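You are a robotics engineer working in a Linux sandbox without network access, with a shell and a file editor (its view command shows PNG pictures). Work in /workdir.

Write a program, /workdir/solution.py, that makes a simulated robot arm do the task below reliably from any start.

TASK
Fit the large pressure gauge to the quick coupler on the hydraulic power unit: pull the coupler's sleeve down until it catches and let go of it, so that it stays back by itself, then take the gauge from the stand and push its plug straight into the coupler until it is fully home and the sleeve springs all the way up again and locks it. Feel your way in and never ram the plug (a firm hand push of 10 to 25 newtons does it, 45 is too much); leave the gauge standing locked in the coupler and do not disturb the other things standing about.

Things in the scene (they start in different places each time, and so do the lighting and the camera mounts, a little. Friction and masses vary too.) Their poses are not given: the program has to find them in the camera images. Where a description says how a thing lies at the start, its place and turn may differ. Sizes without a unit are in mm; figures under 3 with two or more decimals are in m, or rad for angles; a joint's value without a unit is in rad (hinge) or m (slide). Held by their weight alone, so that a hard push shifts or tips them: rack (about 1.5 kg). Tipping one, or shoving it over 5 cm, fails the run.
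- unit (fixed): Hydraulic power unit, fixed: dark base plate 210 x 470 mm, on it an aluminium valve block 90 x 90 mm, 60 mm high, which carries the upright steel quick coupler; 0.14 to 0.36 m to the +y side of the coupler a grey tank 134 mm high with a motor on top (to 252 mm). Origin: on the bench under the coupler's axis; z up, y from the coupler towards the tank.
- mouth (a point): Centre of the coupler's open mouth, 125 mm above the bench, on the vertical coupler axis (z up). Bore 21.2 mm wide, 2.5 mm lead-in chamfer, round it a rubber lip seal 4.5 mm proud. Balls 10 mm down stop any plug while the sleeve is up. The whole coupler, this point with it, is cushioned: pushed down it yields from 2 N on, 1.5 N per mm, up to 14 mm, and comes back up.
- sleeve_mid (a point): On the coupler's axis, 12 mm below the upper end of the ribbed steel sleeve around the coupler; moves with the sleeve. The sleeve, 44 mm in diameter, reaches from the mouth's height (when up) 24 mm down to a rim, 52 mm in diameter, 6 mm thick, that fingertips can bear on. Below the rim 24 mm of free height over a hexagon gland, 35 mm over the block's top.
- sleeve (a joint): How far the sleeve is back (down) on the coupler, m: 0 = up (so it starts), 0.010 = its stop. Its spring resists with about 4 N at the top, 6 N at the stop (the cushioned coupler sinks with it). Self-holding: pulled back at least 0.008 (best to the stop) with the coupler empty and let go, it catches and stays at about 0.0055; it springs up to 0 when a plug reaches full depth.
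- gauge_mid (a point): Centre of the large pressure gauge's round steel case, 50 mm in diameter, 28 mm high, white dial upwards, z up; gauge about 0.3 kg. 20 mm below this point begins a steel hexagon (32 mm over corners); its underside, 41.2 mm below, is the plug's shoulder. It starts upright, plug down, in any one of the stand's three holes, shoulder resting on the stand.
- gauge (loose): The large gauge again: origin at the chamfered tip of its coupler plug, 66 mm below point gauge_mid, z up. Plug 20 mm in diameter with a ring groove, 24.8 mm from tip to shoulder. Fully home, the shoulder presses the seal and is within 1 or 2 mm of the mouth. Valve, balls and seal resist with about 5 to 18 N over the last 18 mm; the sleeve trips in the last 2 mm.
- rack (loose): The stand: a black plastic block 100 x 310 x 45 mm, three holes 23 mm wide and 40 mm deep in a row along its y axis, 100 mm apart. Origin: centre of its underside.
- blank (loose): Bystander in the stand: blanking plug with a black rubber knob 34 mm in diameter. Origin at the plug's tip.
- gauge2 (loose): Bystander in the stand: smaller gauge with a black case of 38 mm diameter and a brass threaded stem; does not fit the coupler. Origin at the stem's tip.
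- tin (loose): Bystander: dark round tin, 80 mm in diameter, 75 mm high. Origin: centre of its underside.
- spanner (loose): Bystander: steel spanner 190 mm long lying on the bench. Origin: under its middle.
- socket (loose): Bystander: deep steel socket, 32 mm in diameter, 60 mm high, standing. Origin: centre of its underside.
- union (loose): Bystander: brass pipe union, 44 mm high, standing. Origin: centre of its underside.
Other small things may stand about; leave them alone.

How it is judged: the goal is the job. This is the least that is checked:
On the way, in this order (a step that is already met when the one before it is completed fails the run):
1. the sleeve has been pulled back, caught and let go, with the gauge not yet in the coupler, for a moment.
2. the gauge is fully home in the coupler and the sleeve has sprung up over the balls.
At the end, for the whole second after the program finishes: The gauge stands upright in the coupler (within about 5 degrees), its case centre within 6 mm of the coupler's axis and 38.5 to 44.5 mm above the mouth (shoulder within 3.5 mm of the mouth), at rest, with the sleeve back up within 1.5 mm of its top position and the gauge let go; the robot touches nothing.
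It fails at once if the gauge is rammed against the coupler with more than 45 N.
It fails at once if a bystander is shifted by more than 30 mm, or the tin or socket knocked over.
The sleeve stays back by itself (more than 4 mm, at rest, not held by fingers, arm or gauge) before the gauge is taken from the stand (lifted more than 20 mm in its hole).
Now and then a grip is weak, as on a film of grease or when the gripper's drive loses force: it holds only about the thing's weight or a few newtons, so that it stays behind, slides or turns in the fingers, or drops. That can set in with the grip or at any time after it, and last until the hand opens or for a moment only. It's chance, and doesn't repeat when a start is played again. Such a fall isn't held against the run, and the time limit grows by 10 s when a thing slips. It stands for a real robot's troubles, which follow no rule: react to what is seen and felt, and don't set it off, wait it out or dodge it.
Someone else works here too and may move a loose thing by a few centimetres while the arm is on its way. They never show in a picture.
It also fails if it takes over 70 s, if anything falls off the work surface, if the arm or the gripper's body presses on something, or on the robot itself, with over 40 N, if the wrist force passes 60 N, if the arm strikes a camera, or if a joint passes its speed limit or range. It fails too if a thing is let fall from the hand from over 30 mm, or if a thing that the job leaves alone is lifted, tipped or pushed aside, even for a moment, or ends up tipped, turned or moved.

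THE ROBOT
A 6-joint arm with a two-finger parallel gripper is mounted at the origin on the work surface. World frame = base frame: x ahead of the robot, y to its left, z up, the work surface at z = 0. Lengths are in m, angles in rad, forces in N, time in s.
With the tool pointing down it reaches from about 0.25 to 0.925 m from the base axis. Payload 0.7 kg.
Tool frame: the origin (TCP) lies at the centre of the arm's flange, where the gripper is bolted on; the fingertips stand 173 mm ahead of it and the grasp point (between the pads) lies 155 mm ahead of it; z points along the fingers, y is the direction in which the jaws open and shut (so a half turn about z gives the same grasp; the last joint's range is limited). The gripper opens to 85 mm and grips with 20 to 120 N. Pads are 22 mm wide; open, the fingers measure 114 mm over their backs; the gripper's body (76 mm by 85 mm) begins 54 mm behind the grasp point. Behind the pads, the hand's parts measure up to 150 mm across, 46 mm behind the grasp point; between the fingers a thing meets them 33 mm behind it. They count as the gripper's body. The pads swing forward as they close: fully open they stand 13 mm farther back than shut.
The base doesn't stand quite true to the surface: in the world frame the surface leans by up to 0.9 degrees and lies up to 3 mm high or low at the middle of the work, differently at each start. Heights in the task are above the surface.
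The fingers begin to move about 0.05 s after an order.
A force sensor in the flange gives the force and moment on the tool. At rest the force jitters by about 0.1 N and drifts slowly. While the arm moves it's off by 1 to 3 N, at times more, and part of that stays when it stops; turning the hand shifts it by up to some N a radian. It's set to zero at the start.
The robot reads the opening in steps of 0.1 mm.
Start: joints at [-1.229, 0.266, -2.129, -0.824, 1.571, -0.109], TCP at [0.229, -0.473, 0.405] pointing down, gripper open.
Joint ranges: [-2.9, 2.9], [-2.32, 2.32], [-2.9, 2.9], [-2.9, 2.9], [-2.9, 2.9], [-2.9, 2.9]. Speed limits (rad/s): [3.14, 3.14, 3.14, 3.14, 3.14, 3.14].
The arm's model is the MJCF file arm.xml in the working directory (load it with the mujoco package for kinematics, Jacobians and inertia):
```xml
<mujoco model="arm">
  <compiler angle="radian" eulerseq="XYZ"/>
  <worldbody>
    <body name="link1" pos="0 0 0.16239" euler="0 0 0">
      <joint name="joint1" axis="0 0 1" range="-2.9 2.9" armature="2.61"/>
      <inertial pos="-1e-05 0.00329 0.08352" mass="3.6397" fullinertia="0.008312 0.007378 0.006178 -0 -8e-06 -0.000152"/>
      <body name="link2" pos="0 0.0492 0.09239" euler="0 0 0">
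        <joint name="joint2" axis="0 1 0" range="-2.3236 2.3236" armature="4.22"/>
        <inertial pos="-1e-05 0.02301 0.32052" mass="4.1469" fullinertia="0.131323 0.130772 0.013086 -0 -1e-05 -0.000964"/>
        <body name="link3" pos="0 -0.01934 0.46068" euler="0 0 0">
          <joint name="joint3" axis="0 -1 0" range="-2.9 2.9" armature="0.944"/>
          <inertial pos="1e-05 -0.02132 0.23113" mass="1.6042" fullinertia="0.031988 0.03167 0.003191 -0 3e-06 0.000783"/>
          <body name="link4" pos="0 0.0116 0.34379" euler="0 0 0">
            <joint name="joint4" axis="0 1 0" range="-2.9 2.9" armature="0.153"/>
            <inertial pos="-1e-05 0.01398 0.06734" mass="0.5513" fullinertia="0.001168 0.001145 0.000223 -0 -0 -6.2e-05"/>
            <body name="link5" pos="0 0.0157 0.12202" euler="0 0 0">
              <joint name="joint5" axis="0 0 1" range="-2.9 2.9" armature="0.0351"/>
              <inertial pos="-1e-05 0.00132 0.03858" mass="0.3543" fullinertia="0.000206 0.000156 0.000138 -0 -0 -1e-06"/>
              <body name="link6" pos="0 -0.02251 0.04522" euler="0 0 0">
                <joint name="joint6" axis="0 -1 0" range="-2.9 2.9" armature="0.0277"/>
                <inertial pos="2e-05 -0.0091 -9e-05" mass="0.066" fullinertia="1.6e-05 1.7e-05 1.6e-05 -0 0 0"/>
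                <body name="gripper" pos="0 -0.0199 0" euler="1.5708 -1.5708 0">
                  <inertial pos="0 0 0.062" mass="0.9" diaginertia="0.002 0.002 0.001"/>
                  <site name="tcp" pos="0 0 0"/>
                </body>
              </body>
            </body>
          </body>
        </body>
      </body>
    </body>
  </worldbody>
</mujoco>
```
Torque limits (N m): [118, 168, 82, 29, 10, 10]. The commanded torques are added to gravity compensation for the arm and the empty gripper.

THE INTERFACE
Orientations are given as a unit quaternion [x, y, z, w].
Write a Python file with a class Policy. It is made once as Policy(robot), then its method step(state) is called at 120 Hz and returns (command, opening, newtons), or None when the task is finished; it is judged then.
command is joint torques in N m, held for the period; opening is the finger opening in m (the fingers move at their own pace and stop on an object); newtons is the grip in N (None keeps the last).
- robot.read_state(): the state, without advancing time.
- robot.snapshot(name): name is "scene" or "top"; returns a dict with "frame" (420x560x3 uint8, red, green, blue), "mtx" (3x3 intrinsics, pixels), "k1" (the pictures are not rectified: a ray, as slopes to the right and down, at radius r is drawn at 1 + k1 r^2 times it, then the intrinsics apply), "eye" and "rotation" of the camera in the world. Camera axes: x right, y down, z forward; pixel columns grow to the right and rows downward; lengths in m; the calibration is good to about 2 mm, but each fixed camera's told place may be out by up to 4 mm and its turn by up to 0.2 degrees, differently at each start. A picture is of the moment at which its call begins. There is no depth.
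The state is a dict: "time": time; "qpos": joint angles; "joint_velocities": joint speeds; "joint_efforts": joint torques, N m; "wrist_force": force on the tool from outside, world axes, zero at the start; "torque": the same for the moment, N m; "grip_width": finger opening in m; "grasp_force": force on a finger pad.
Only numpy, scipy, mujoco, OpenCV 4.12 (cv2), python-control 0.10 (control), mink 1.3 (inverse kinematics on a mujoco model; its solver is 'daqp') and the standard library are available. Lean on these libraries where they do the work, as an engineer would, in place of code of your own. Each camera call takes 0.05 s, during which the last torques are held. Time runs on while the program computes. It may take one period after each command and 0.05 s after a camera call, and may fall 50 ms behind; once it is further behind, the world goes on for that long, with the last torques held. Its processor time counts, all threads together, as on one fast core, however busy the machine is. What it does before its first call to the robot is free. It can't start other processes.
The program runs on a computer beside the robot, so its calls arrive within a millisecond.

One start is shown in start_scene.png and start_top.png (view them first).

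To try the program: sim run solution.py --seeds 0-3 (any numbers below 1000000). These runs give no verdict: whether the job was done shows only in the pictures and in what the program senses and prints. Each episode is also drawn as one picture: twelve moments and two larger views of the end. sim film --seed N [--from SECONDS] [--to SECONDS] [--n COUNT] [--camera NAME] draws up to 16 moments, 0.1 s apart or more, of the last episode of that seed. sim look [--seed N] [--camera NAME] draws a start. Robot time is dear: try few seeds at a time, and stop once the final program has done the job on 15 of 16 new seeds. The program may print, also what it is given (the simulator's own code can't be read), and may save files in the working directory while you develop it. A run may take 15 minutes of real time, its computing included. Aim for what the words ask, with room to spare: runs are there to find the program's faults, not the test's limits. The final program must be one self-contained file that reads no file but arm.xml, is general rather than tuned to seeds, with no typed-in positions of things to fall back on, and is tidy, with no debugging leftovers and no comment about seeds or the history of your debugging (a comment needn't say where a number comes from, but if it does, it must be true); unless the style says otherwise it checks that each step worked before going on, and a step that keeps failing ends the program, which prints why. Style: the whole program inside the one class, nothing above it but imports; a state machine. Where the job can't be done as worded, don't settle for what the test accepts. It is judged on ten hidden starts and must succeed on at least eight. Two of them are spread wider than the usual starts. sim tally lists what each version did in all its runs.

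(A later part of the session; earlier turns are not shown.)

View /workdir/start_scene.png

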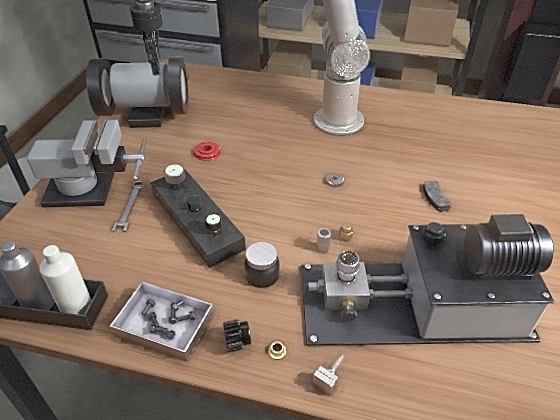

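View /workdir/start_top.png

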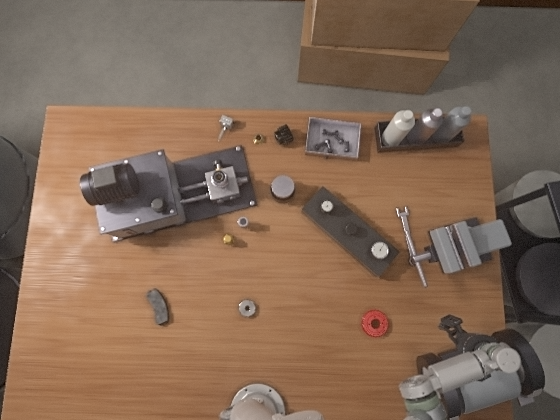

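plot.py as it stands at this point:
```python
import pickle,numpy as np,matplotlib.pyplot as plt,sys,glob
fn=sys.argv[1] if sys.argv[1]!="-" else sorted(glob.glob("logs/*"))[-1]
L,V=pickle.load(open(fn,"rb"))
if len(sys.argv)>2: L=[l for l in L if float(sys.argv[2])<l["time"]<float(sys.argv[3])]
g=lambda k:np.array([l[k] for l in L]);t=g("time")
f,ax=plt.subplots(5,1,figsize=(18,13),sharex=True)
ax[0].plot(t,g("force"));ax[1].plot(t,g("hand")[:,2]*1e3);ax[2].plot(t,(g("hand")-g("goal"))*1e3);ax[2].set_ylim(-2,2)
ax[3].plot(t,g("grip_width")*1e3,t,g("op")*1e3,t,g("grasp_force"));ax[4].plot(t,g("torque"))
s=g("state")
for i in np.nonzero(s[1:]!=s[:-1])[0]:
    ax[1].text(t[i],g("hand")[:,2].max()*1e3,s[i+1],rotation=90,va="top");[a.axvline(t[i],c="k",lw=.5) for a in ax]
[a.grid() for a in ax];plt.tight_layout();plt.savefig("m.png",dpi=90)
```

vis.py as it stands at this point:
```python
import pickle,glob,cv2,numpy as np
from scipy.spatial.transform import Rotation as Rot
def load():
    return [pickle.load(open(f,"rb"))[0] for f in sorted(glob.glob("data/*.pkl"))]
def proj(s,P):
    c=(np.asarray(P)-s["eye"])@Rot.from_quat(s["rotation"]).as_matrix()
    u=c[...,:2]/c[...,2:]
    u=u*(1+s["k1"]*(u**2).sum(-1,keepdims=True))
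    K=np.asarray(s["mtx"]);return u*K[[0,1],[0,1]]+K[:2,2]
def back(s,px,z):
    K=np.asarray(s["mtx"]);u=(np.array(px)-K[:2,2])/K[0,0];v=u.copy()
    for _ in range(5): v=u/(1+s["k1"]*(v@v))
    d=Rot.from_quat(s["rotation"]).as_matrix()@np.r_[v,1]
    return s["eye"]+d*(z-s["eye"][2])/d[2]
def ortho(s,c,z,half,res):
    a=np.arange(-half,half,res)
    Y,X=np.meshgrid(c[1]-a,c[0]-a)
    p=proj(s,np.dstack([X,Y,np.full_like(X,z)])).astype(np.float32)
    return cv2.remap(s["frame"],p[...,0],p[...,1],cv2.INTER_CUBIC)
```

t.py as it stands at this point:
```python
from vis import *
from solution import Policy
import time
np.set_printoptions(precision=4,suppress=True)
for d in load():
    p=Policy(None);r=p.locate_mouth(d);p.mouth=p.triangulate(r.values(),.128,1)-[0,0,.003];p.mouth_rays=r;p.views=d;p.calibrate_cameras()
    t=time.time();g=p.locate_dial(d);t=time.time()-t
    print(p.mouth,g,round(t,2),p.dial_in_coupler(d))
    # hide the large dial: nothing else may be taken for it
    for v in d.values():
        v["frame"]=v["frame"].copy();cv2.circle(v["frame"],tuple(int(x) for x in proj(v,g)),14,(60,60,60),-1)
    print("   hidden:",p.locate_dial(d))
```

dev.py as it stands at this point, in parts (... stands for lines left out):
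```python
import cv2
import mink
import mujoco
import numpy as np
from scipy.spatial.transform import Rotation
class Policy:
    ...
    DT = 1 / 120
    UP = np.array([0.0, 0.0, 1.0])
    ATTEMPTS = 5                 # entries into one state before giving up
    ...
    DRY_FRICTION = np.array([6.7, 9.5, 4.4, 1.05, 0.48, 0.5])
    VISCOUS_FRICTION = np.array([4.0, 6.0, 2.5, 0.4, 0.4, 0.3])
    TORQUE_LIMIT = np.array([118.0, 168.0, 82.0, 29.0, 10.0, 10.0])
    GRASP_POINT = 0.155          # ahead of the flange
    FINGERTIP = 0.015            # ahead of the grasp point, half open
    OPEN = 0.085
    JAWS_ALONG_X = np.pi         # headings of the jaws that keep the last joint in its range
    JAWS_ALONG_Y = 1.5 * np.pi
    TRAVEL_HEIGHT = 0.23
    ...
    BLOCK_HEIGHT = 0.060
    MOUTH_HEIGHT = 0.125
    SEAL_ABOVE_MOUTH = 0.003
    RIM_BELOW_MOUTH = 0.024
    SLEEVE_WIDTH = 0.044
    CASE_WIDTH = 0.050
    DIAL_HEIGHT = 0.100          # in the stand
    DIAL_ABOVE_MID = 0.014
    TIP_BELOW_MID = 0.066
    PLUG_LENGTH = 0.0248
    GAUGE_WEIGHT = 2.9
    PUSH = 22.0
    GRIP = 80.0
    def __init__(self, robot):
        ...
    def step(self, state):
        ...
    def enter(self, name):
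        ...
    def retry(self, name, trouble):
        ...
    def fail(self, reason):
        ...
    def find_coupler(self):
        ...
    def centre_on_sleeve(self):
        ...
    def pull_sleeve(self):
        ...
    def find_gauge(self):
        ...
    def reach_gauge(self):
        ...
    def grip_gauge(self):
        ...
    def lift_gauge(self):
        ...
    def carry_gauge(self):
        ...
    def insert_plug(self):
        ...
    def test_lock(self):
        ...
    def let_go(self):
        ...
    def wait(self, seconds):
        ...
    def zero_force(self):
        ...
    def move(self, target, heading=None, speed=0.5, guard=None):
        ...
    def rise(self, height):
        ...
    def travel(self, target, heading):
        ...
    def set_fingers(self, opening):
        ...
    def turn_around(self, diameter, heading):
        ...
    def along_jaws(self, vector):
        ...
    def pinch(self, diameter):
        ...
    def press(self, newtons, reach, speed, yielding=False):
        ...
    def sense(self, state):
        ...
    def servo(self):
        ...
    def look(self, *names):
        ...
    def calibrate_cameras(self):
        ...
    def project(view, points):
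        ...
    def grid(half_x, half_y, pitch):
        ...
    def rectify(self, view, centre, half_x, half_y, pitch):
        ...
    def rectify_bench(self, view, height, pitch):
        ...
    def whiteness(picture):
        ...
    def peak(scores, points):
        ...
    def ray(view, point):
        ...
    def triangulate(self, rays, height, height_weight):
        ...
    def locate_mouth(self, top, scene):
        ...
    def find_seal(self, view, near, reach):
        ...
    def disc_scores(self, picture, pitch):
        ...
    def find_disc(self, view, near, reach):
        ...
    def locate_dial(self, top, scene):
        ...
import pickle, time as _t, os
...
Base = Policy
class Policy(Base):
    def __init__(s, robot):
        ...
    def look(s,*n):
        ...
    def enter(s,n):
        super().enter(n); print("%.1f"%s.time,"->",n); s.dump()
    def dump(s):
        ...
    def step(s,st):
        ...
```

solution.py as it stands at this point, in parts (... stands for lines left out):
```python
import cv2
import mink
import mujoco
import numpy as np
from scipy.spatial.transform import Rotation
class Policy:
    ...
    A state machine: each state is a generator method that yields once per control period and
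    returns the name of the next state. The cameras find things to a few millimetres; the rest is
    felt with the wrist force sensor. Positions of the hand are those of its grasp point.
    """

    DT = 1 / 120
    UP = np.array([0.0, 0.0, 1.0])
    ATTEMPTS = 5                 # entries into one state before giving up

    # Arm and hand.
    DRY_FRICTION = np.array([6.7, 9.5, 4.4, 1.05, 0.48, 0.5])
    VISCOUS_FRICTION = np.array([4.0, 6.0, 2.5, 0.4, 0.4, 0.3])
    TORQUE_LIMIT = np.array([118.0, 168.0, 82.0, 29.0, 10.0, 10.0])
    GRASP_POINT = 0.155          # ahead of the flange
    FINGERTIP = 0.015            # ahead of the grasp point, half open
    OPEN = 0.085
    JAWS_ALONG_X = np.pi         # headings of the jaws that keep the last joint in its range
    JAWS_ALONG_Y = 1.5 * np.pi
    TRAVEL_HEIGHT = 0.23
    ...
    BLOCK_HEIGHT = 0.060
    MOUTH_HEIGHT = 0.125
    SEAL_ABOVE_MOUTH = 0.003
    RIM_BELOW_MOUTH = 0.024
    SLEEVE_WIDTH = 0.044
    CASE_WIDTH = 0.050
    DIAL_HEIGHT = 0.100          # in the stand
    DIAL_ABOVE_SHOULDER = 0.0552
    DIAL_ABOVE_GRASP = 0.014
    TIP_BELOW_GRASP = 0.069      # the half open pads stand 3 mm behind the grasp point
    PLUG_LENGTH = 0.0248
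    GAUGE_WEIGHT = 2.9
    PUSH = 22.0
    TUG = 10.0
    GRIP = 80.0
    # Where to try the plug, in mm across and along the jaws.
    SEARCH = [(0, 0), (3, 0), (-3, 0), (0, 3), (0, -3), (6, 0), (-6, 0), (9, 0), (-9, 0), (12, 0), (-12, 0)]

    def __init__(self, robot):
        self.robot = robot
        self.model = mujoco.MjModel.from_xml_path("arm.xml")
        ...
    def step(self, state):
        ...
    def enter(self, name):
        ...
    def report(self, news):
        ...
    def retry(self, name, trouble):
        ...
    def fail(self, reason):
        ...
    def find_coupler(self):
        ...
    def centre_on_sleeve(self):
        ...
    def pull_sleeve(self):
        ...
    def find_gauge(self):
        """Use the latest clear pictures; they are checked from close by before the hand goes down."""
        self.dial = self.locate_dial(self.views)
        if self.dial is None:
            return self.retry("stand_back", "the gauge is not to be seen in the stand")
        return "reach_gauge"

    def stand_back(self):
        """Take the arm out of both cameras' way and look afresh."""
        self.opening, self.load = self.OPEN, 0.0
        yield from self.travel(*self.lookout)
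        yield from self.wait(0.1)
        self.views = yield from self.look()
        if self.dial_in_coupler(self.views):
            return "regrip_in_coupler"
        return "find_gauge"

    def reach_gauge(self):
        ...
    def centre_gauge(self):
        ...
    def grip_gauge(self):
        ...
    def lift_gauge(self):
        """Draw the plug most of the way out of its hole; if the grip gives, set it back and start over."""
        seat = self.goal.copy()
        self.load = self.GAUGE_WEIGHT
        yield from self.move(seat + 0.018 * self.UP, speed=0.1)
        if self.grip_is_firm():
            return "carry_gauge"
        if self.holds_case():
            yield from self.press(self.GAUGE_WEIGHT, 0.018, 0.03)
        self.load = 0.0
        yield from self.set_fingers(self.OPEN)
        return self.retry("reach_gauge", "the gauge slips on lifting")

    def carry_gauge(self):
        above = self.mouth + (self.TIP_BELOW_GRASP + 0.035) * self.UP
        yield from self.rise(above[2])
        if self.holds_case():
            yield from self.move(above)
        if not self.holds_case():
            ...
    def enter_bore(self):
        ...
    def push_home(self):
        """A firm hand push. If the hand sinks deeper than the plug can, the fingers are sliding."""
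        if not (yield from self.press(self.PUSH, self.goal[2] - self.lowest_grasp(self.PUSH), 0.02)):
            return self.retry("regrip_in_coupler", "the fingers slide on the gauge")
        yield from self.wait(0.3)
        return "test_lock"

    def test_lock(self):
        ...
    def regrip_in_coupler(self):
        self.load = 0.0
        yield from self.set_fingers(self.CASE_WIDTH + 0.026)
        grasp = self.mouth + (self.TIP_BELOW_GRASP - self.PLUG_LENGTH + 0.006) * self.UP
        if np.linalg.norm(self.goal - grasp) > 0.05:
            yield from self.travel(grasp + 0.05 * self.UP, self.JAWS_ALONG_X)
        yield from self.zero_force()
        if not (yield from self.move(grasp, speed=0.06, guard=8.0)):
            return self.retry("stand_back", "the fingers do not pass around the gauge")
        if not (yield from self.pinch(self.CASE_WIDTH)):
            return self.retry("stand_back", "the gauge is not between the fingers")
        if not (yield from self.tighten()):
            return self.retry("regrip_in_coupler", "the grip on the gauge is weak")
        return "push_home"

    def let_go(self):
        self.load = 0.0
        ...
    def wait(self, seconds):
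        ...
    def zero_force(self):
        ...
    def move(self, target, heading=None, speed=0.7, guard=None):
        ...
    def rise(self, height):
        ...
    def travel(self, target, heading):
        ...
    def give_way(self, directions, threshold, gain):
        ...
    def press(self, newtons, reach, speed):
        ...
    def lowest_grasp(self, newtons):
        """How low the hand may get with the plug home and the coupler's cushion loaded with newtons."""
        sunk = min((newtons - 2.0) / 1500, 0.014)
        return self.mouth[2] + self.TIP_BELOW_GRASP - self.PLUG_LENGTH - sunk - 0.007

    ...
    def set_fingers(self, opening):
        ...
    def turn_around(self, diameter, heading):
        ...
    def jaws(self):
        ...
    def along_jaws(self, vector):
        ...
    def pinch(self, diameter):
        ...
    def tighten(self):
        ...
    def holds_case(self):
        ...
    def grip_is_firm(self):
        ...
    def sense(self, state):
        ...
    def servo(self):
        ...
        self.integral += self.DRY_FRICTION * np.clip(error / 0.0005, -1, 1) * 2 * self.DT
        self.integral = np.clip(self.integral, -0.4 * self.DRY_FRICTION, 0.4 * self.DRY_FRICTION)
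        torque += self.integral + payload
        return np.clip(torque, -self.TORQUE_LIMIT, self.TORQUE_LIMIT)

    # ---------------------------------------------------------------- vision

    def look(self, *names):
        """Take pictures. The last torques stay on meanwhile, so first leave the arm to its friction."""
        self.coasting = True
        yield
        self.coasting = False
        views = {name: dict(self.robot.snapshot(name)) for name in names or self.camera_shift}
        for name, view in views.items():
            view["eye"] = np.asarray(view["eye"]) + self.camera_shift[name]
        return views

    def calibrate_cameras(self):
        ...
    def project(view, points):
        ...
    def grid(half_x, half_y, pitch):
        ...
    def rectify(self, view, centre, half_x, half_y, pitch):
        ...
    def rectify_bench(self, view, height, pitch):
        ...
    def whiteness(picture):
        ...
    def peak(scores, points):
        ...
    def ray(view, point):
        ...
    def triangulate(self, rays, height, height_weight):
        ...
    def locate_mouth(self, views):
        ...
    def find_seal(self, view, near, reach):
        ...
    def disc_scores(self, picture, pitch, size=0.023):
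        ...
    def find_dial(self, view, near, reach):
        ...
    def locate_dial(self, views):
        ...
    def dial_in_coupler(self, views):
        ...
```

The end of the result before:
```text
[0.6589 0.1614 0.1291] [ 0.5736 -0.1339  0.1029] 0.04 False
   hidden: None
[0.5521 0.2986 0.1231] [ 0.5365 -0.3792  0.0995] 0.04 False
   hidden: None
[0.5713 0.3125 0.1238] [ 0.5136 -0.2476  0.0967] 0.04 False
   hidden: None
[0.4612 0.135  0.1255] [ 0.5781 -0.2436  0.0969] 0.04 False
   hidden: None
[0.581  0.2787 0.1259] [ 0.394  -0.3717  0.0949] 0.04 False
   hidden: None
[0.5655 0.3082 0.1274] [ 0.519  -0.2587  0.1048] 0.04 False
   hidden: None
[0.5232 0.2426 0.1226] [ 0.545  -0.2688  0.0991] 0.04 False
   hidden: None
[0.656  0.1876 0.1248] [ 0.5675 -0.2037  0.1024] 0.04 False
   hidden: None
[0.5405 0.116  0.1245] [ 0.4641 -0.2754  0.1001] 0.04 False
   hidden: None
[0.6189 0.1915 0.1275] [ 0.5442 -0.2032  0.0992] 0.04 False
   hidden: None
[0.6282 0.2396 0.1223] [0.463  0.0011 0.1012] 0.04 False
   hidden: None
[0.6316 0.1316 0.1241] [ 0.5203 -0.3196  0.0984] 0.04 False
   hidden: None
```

```bash
cd /workdir; cat solution.py wrap.txt > dev.py; sed -i 's/print("%.1f"%s.time,"->",n); //' dev.py wrap.txt; sim run dev.py --seeds 4-9 | grep -v drawn
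```

```text
seed 4: stopped at 13.28 s: the program stopped with an error, or used up its computing time (13.28 s)
  peaks (forces smoothed over 0.04 s; joint_speed as a share of its limit): {'wrist_N': 12.43, 'joint_speed': 0.66}
  printed:
    Traceback (most recent call last):
      File "/workdir/dev.py", line 622, in step
        o=super().step(st)
      File "/workdir/dev.py", line 88, in step
        next(self.routine)
        ~~~~^^^^^^^^^^^^^^
    TypeError: 'str' object is not an iterator
    logs/1799218690941802733.pkl
    12.9 s: the sleeve stays 6.4 mm back
seed 5: stopped at 13.18 s: the program stopped with an error, or used up its computing time (13.18 s)
  peaks (forces smoothed over 0.04 s; joint_speed as a share of its limit): {'wrist_N': 12.68, 'joint_speed': 0.65}
  printed:
    Traceback (most recent call last):
      File "/workdir/dev.py", line 622, in step
        o=super().step(st)
      File "/workdir/dev.py", line 88, in step
        next(self.routine)
        ~~~~^^^^^^^^^^^^^^
    TypeError: 'str' object is not an iterator
    logs/1799218690922387284.pkl
    12.8 s: the sleeve stays 6.6 mm back
seed 6: stopped at 12.47 s: the program stopped with an error, or used up its computing time (12.47 s)
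  peaks (forces smoothed over 0.04 s; joint_speed as a share of its limit): {'wrist_N': 12.4, 'joint_speed': 0.66}
  printed:
    Traceback (most recent call last):
      File "/workdir/dev.py", line 622, in step
        o=super().step(st)
      File "/workdir/dev.py", line 88, in step
        next(self.routine)
        ~~~~^^^^^^^^^^^^^^
    TypeError: 'str' object is not an iterator
    logs/1799218690928790684.pkl
    12.1 s: the sleeve stays 6.3 mm back
seed 7: stopped at 12.83 s: the program stopped with an error, or used up its computing time (12.83 s)
  peaks (forces smoothed over 0.04 s; joint_speed as a share of its limit): {'wrist_N': 12.38, 'joint_speed': 0.62}
  printed:
    Traceback (most recent call last):
      File "/workdir/dev.py", line 622, in step
        o=super().step(st)
      File "/workdir/dev.py", line 88, in step
        next(self.routine)
        ~~~~^^^^^^^^^^^^^^
    TypeError: 'str' object is not an iterator
    logs/1799218690962527264.pkl
    12.4 s: the sleeve stays 6.7 mm back
seed 8: stopped at 13.19 s: the program stopped with an error, or used up its computing time (13.19 s)
  peaks (forces smoothed over 0.04 s; joint_speed as a share of its limit): {'wrist_N': 11.45, 'joint_speed': 0.69}
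  printed:
    Traceback (most recent call last):
      File "/workdir/dev.py", line 622, in step
        o=super().step(st)
      File "/workdir/dev.py", line 88, in step
        next(self.routine)
        ~~~~^^^^^^^^^^^^^^
    TypeError: 'str' object is not an iterator
    logs/1799218712163211985.pkl
    12.8 s: the sleeve stays 6.3 mm back
seed 9: stopped at 13.83 s: the program stopped with an error, or used up its computing time (13.83 s)
  peaks (forces smoothed over 0.04 s; joint_speed as a share of its limit): {'wrist_N': 11.7, 'joint_speed': 0.6}
  printed:
    Traceback (most recent call last):
      File "/workdir/dev.py", line 622, in step
        o=super().step(st)
      File "/workdir/dev.py", line 88, in step
        next(self.routine)
        ~~~~^^^^^^^^^^^^^^
    TypeError: 'str' object is not an iterator
    logs/1799218712222295933.pkl
    13.4 s: the sleeve stays 6.1 mm back
6 run
```

```bash
cd /workdir; python - <<'E'
s=open("solution.py").read()
s=s.replace('''        self.dial = self.locate_dial(self.views)
''','''        yield from self.coast()
        self.dial = self.locate_dial(self.views)
''')
s=s.replace('''    def look(self, *names):
        """Take pictures. The last torques stay on meanwhile, so first leave the arm to its friction."""
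        self.coasting = True
        yield
        self.coasting = False
''','''    def coast(self):
        """Leave the arm to its friction: the last torques stay on while pictures are taken or read."""
        self.coasting = True
        yield
        self.coasting = False

    def look(self, *names):
        yield from self.coast()
''')
open("solution.py","w").write(s)
E
cat solution.py wrap.txt > dev.py; sim run dev.py --seeds 4-5 | grep -v drawn; python plot.py - 12 40
```

View /workdir/m.png

```text
seed 4: ran (34.07 s, 0.05 s of it while the program computed)
  peaks (forces smoothed over 0.04 s; joint_speed as a share of its limit): {'wrist_N': 18.94, 'joint_speed': 0.66}
  printed:
    logs/1799218748472603881.pkl
    12.9 s: the sleeve stays 6.4 mm back
    30.1 s: the gauge stands a tug
    final [-0.003  0.001  0.   ]
    32.7 s: the gauge is locked in the coupler
seed 5: ran (34.52 s, 0.06 s of it while the program computed)
  peaks (forces smoothed over 0.04 s; joint_speed as a share of its limit): {'wrist_N': 18.53, 'joint_speed': 0.65}
  printed:
    logs/1799218748426190401.pkl
    12.8 s: the sleeve stays 6.6 mm back
    30.5 s: the gauge stands a tug
    final [-0.002  0.     0.   ]
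    33.1 s: the gauge is locked in the coupler
2 run
```

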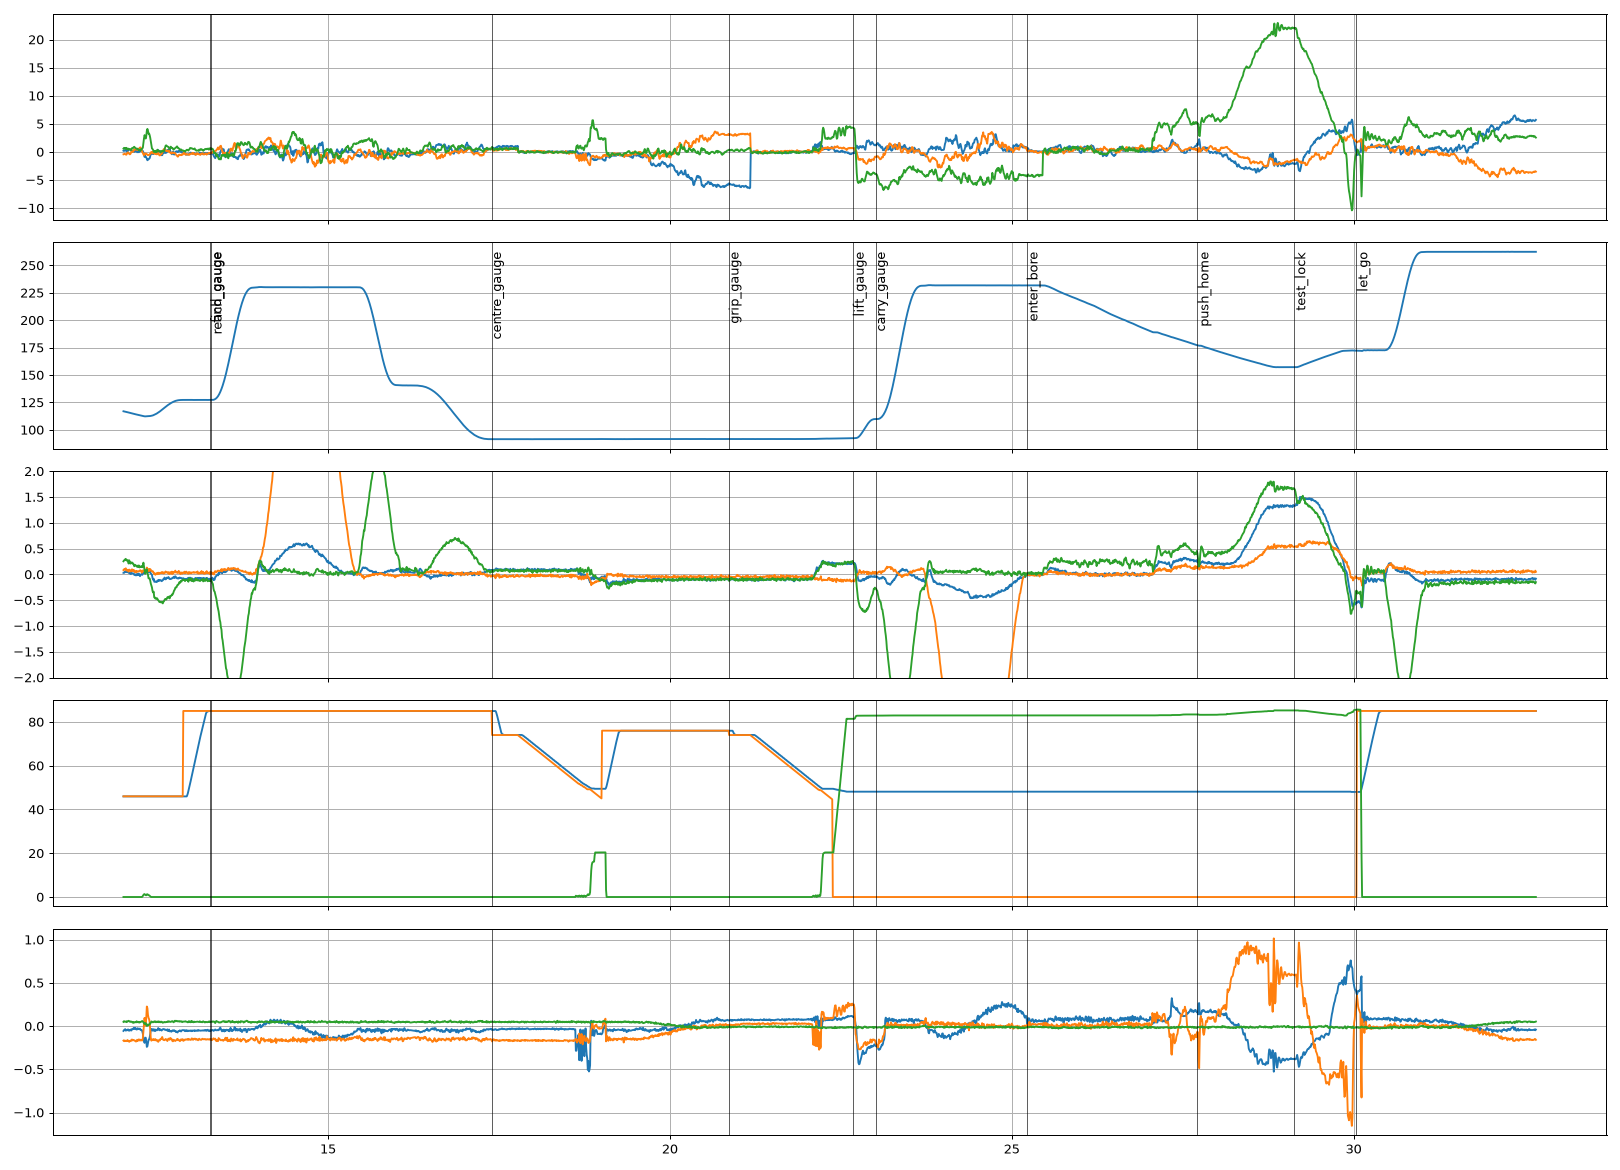

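```bash
cd /workdir; cat > drop.txt <<'E'
B2=Policy
class Policy(B2):
    t0=None; fired=False
    def step(s,st):
        o=super().step(st)
        if o is None: return o
        if s.state=="carry_gauge" and s.entries["carry_gauge"]==1:
            if s.t0 is None: s.t0=s.time+DELAY
            if s.t0<s.time<s.t0+.2: return o[0],.053,20
        return o
E
cat > shallow.txt <<'E'
B2=Policy
class Policy(B2):
    def enter_bore(s):
        yield from s.zero_force()
        yield from s.press(3.0,.06,.035)
        return "regrip_in_coupler"
E
(cat solution.py wrap.txt; echo "DELAY=np.random.default_rng().uniform(.2,1.6);print('delay',DELAY)"; cat drop.txt | sed 's/s.time+DELAY/s.time+DELAY/') > dev_drop.py; cat solution.py wrap.txt shallow.txt > dev_sh.py
sed -i 's/    ATTEMPTS = 5 /    ATTEMPTS = 1 /' dev_drop.py
sim run dev_sh.py --seeds 6; python plot.py - 24 40; cp m.png m2.png; sim run dev_drop.py --seeds 7-10
```

View /workdir/m2.png

```text
seed 6: ran (39.86 s, 0.07 s of it while the program computed)
  peaks (forces smoothed over 0.04 s; joint_speed as a share of its limit): {'wrist_N': 21.17, 'joint_speed': 0.66}
  printed:
    logs/1799218823414801583.pkl
    12.1 s: the sleeve stays 6.3 mm back
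    30.0 s: the fingers slide on the gauge
    35.8 s: the gauge stands a tug
    final [-0.004 -0.001  0.   ]
    38.4 s: the gauge is locked in the coupler
seed 6 drawn, picture: /workdir/pics/film_27_6.png
1 run
seed 7: ran (28.12 s, 0.05 s of it while the program computed)
  peaks (forces smoothed over 0.04 s; joint_speed as a share of its limit): {'wrist_N': 12.38, 'joint_speed': 0.62}
  printed:
    delay 0.7495872312094773
    logs/1799218918639194608.pkl
    12.4 s: the sleeve stays 6.7 mm back
    24.2 s: the gauge has dropped from the fingers
    26.7 s: giving up: the gauge has dropped from the fingers, and 1 tries did not help
seed 8: ran (28.81 s)
  peaks (forces smoothed over 0.04 s; joint_speed as a share of its limit): {'wrist_N': 11.45, 'joint_speed': 0.69}
  printed:
    delay 1.5180900647189206
    logs/1799218918617739906.pkl
    12.8 s: the sleeve stays 6.3 mm back
    24.9 s: the gauge has dropped from the fingers
    27.4 s: giving up: the gauge has dropped from the fingers, and 1 tries did not help
seed 9: ran (29.18 s)
  peaks (forces smoothed over 0.04 s; joint_speed as a share of its limit): {'wrist_N': 11.7, 'joint_speed': 0.6}
  printed:
    delay 1.177570271542087
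    logs/1799218918674489861.pkl
    13.4 s: the sleeve stays 6.1 mm back
    25.2 s: the gauge has dropped from the fingers
    27.8 s: giving up: the gauge has dropped from the fingers, and 1 tries did not help
seed 10: ran (28.52 s)
  peaks (forces smoothed over 0.04 s; joint_speed as a share of its limit): {'wrist_N': 11.39, 'joint_speed': 0.61}
  printed:
    delay 1.1040200944183296
    logs/1799218918617718456.pkl
    12.8 s: the sleeve stays 6.5 mm back
    24.8 s: the gauge has dropped from the fingers
    27.1 s: giving up: the gauge has dropped from the fingers, and 1 tries did not help
seed 7 drawn, picture: /workdir/pics/film_31_7.png
seed 8 drawn, picture: /workdir/pics/film_31_8.png
seed 9 drawn, picture: /workdir/pics/film_31_9.png
seed 10 drawn, picture: /workdir/pics/film_31_10.png
4 run
```

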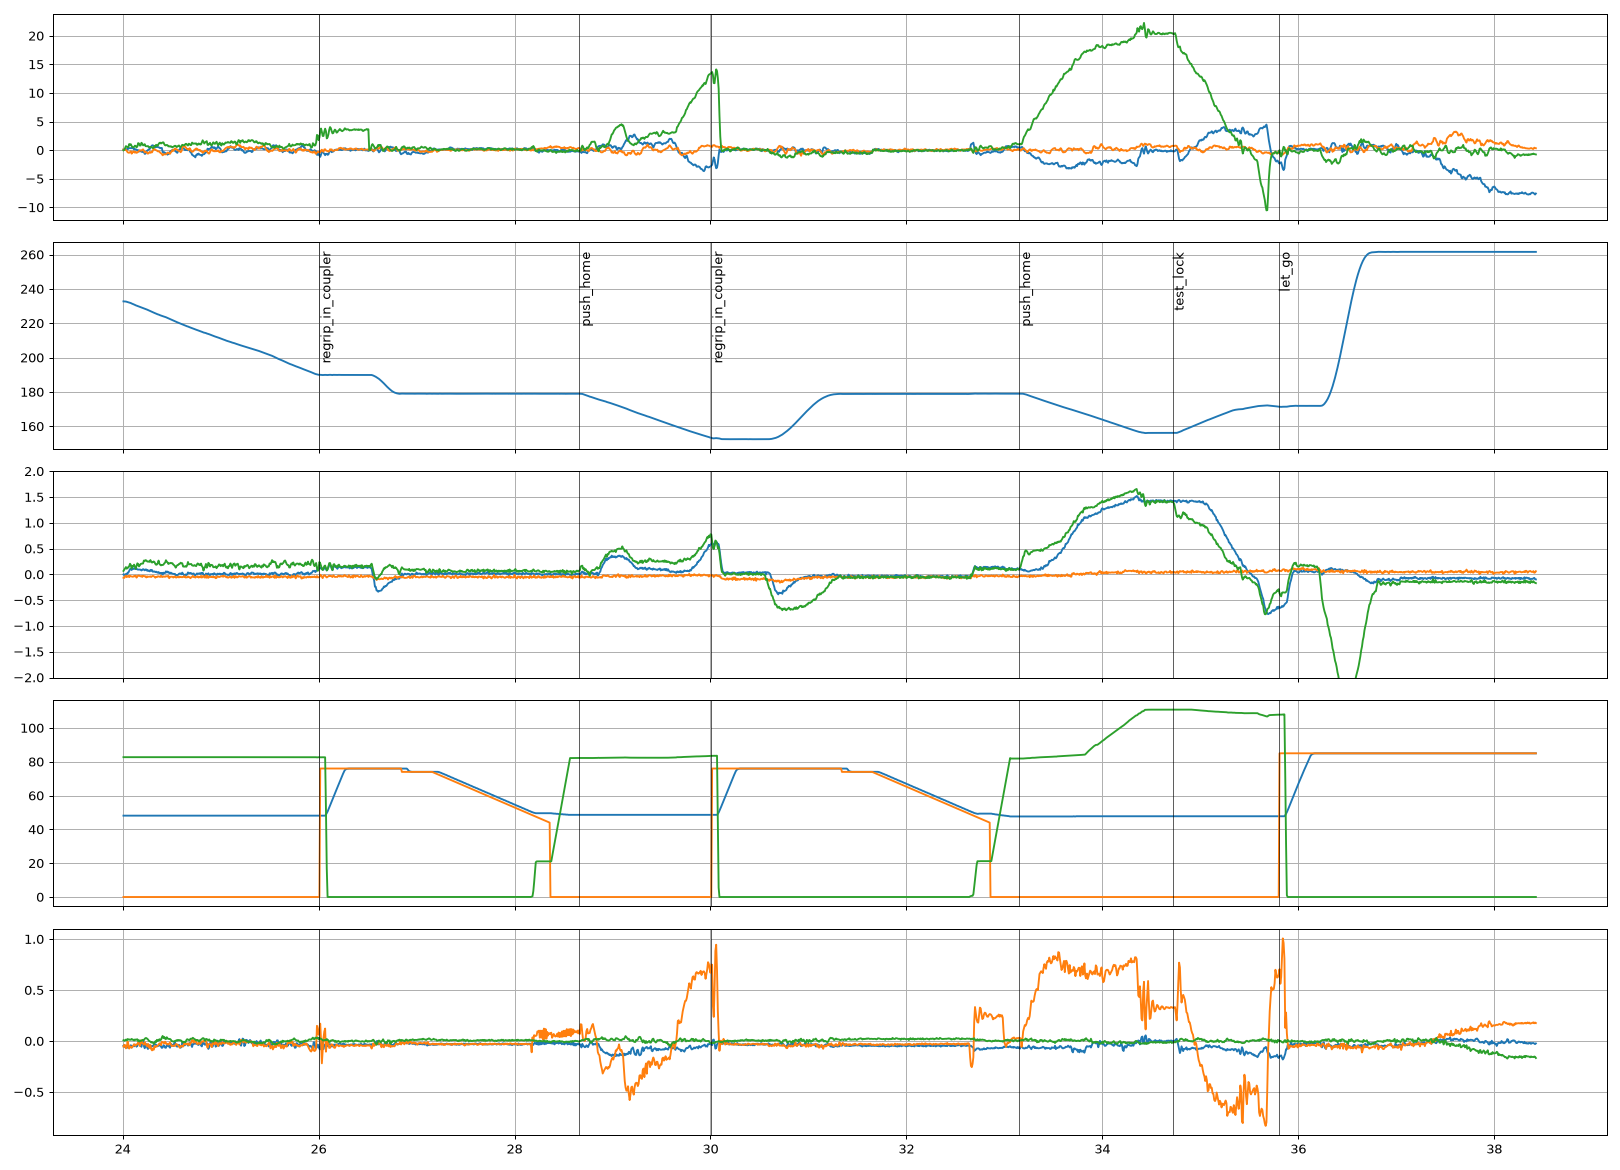

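```bash
cd /workdir; cat > t.py <<'E'
from vis import *
rows=[]
for f in sorted(glob.glob("logs/*"))[-4:]:
    L,V=pickle.load(open(f,"rb"));v=V[-1][3]
    rows.append(np.hstack([cv2.resize(v["top"]["frame"][90:300,130:450],None,fx=2,fy=2,interpolation=cv2.INTER_CUBIC),cv2.resize(v["scene"]["frame"][140:350,120:480],None,fx=2,fy=2,interpolation=cv2.INTER_CUBIC)]))
cv2.imwrite("m.png",np.vstack(rows)[...,::-1])
E
python t.py
```

View /workdir/m.png

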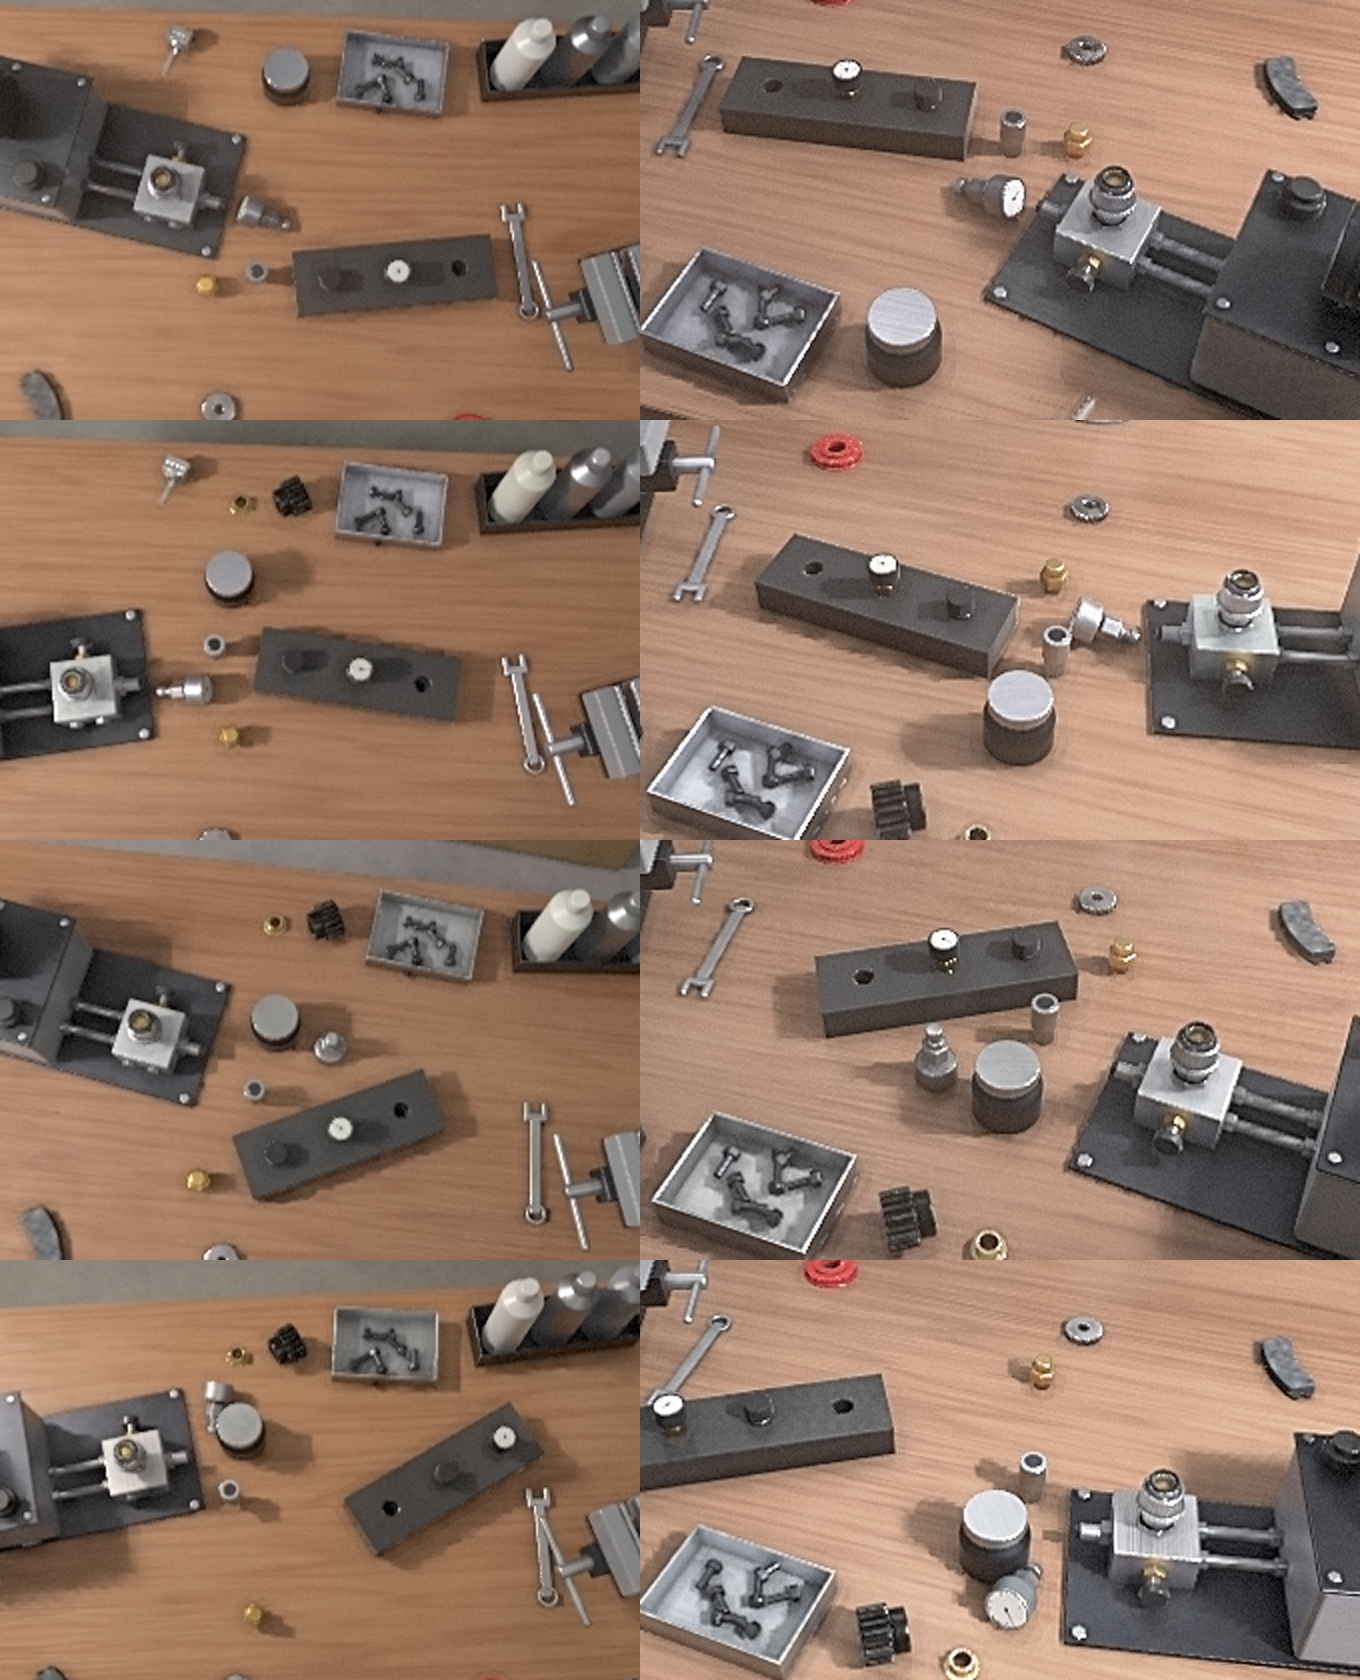

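```bash
cd /workdir; mkdir -p droplogs; cp $(ls logs/* | tail -4) droplogs/; python - <<'E'
s=open("solution.py").read()
s=s.replace("self.PLUG_LENGTH + 0.006) * self.UP","self.PLUG_LENGTH + 0.011) * self.UP").replace("- sunk - 0.007","- sunk - 0.010")
s=s.replace('''            return self.retry("regrip_in_coupler", "the grip on the gauge is weak")
''','''            return self.retry("regrip_in_coupler", "the grip on the gauge is weak")
        self.load = self.GAUGE_WEIGHT
        self.force_zero = self.force_zero - self.load * self.UP      # the coupler already bears the gauge
        yield
''')
s=s.replace("GRIP = 80.0","GRIP = 100.0")
open("solution.py","w").write(s)
E
cat solution.py wrap.txt > dev.py; sim run dev.py --seeds 20-31 | grep -v -E "drawn|printed"
cat > sag.py <<'E'
import pickle,numpy as np,matplotlib.pyplot as plt,sys,glob
fs=sorted(glob.glob("logs/*"))[-int(sys.argv[1]):]
f,ax=plt.subplots((len(fs)+1)//2,2,figsize=(18,14),squeeze=False)
for a,fn in zip(ax.flat,fs):
    L,V=pickle.load(open(fn,"rb"));L=[l for l in L if l["time"]>17];g=lambda k:np.array([l[k] for l in L]);t=g("time")
    a.plot(t,g("grasp_force"),t,g("grip_width")*1e3,t,g("force")[:,2]*3,t,g("hand")[:,2]*500);a.set_title(fn,fontsize=8)
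plt.tight_layout();plt.savefig("m.png",dpi=90)
E
python sag.py 12
```

View /workdir/m.png

```text
seed 20: ran (34.52 s, 0.07 s of it while the program computed)
  peaks (forces smoothed over 0.04 s; joint_speed as a share of its limit): {'wrist_N': 18.72, 'joint_speed': 0.67}
    logs/1799219010424179288.pkl
    13.3 s: the sleeve stays 6.5 mm back
    30.5 s: the gauge stands a tug
    final [-0.004  0.001  0.   ]
    33.1 s: the gauge is locked in the coupler
seed 21: ran (34.82 s, 0.12 s of it while the program computed)
  peaks (forces smoothed over 0.04 s; joint_speed as a share of its limit): {'wrist_N': 18.46, 'joint_speed': 0.67}
    logs/1799219010418858480.pkl
    14.1 s: the sleeve stays 7.0 mm back
    30.8 s: the gauge stands a tug
    final [-0.003  0.002  0.   ]
    33.4 s: the gauge is locked in the coupler
seed 22: ran (33.25 s, 0.06 s of it while the program computed)
  peaks (forces smoothed over 0.04 s; joint_speed as a share of its limit): {'wrist_N': 18.85, 'joint_speed': 0.66}
    logs/1799219010459118260.pkl
    12.9 s: the sleeve stays 6.5 mm back
    29.2 s: the gauge stands a tug
    final [-0.004  0.001  0.   ]
    31.8 s: the gauge is locked in the coupler
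seed 23: ran (33.74 s, 0.05 s of it while the program computed)
  peaks (forces smoothed over 0.04 s; joint_speed as a share of its limit): {'wrist_N': 19.32, 'joint_speed': 0.63}
    logs/1799219010418878430.pkl
    13.0 s: the sleeve stays 6.4 mm back
    29.7 s: the gauge stands a tug
    final [-0.003  0.001  0.   ]
    32.3 s: the gauge is locked in the coupler
seed 24: ran (33.55 s, 0.05 s of it while the program computed)
  peaks (forces smoothed over 0.04 s; joint_speed as a share of its limit): {'wrist_N': 19.96, 'joint_speed': 0.74}
    logs/1799219069009956938.pkl
    12.9 s: the sleeve stays 6.5 mm back
    29.5 s: the gauge stands a tug
    final [-0.003  0.001  0.   ]
    32.1 s: the gauge is locked in the coupler
seed 25: ran (35.01 s, 0.07 s of it while the program computed)
  peaks (forces smoothed over 0.04 s; joint_speed as a share of its limit): {'wrist_N': 17.77, 'joint_speed': 0.71}
    logs/1799219073290591826.pkl
    12.2 s: the sleeve stays 6.3 mm back
    21.9 s: the grip on the gauge is weak
    30.9 s: the gauge stands a tug
    final [-0.002  0.     0.   ]
    33.6 s: the gauge is locked in the coupler
seed 26: ran (32.97 s, 0.06 s of it while the program computed)
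  peaks (forces smoothed over 0.04 s; joint_speed as a share of its limit): {'wrist_N': 19.54, 'joint_speed': 0.71}
    logs/1799219074273427581.pkl
    12.8 s: the sleeve stays 6.3 mm back
    28.9 s: the gauge stands a tug
    final [-0.004  0.001  0.   ]
    31.6 s: the gauge is locked in the coupler
seed 27: ran (33.01 s, 0.06 s of it while the program computed)
  peaks (forces smoothed over 0.04 s; joint_speed as a share of its limit): {'wrist_N': 19.35, 'joint_speed': 0.62}
    logs/1799219075563350583.pkl
    12.4 s: the sleeve stays 6.4 mm back
    29.0 s: the gauge stands a tug
    final [-0.004  0.     0.   ]
    31.6 s: the gauge is locked in the coupler
seed 28: ran (33.8 s, 0.07 s of it while the program computed)
  peaks (forces smoothed over 0.04 s; joint_speed as a share of its limit): {'wrist_N': 18.74, 'joint_speed': 0.73}
    logs/1799219130385379744.pkl
    12.8 s: the sleeve stays 6.3 mm back
    29.8 s: the gauge stands a tug
    final [-0.004  0.001  0.   ]
    32.4 s: the gauge is locked in the coupler
seed 29: ran (34.03 s, 0.07 s of it while the program computed)
  peaks (forces smoothed over 0.04 s; joint_speed as a share of its limit): {'wrist_N': 18.53, 'joint_speed': 0.69}
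    logs/1799219134059046848.pkl
    12.9 s: the sleeve stays 6.7 mm back
    30.0 s: the gauge stands a tug
    final [-0.003  0.001  0.   ]
    32.6 s: the gauge is locked in the coupler
seed 30: ran (33.9 s, 0.07 s of it while the program computed)
  peaks (forces smoothed over 0.04 s; joint_speed as a share of its limit): {'wrist_N': 18.62, 'joint_speed': 0.75}
    logs/1799219134188969232.pkl
    12.8 s: the sleeve stays 6.6 mm back
    29.9 s: the gauge stands a tug
    final [-0.004  0.002  0.   ]
    32.5 s: the gauge is locked in the coupler
seed 31: ran (33.97 s, 0.07 s of it while the program computed)
  peaks (forces smoothed over 0.04 s; joint_speed as a share of its limit): {'wrist_N': 17.59, 'joint_speed': 0.68}
    logs/1799219139545717254.pkl
    12.9 s: the sleeve stays 7.0 mm back
    29.9 s: the gauge stands a tug
    final [-0.003  0.     0.   ]
    32.5 s: the gauge is locked in the coupler
12 run
```

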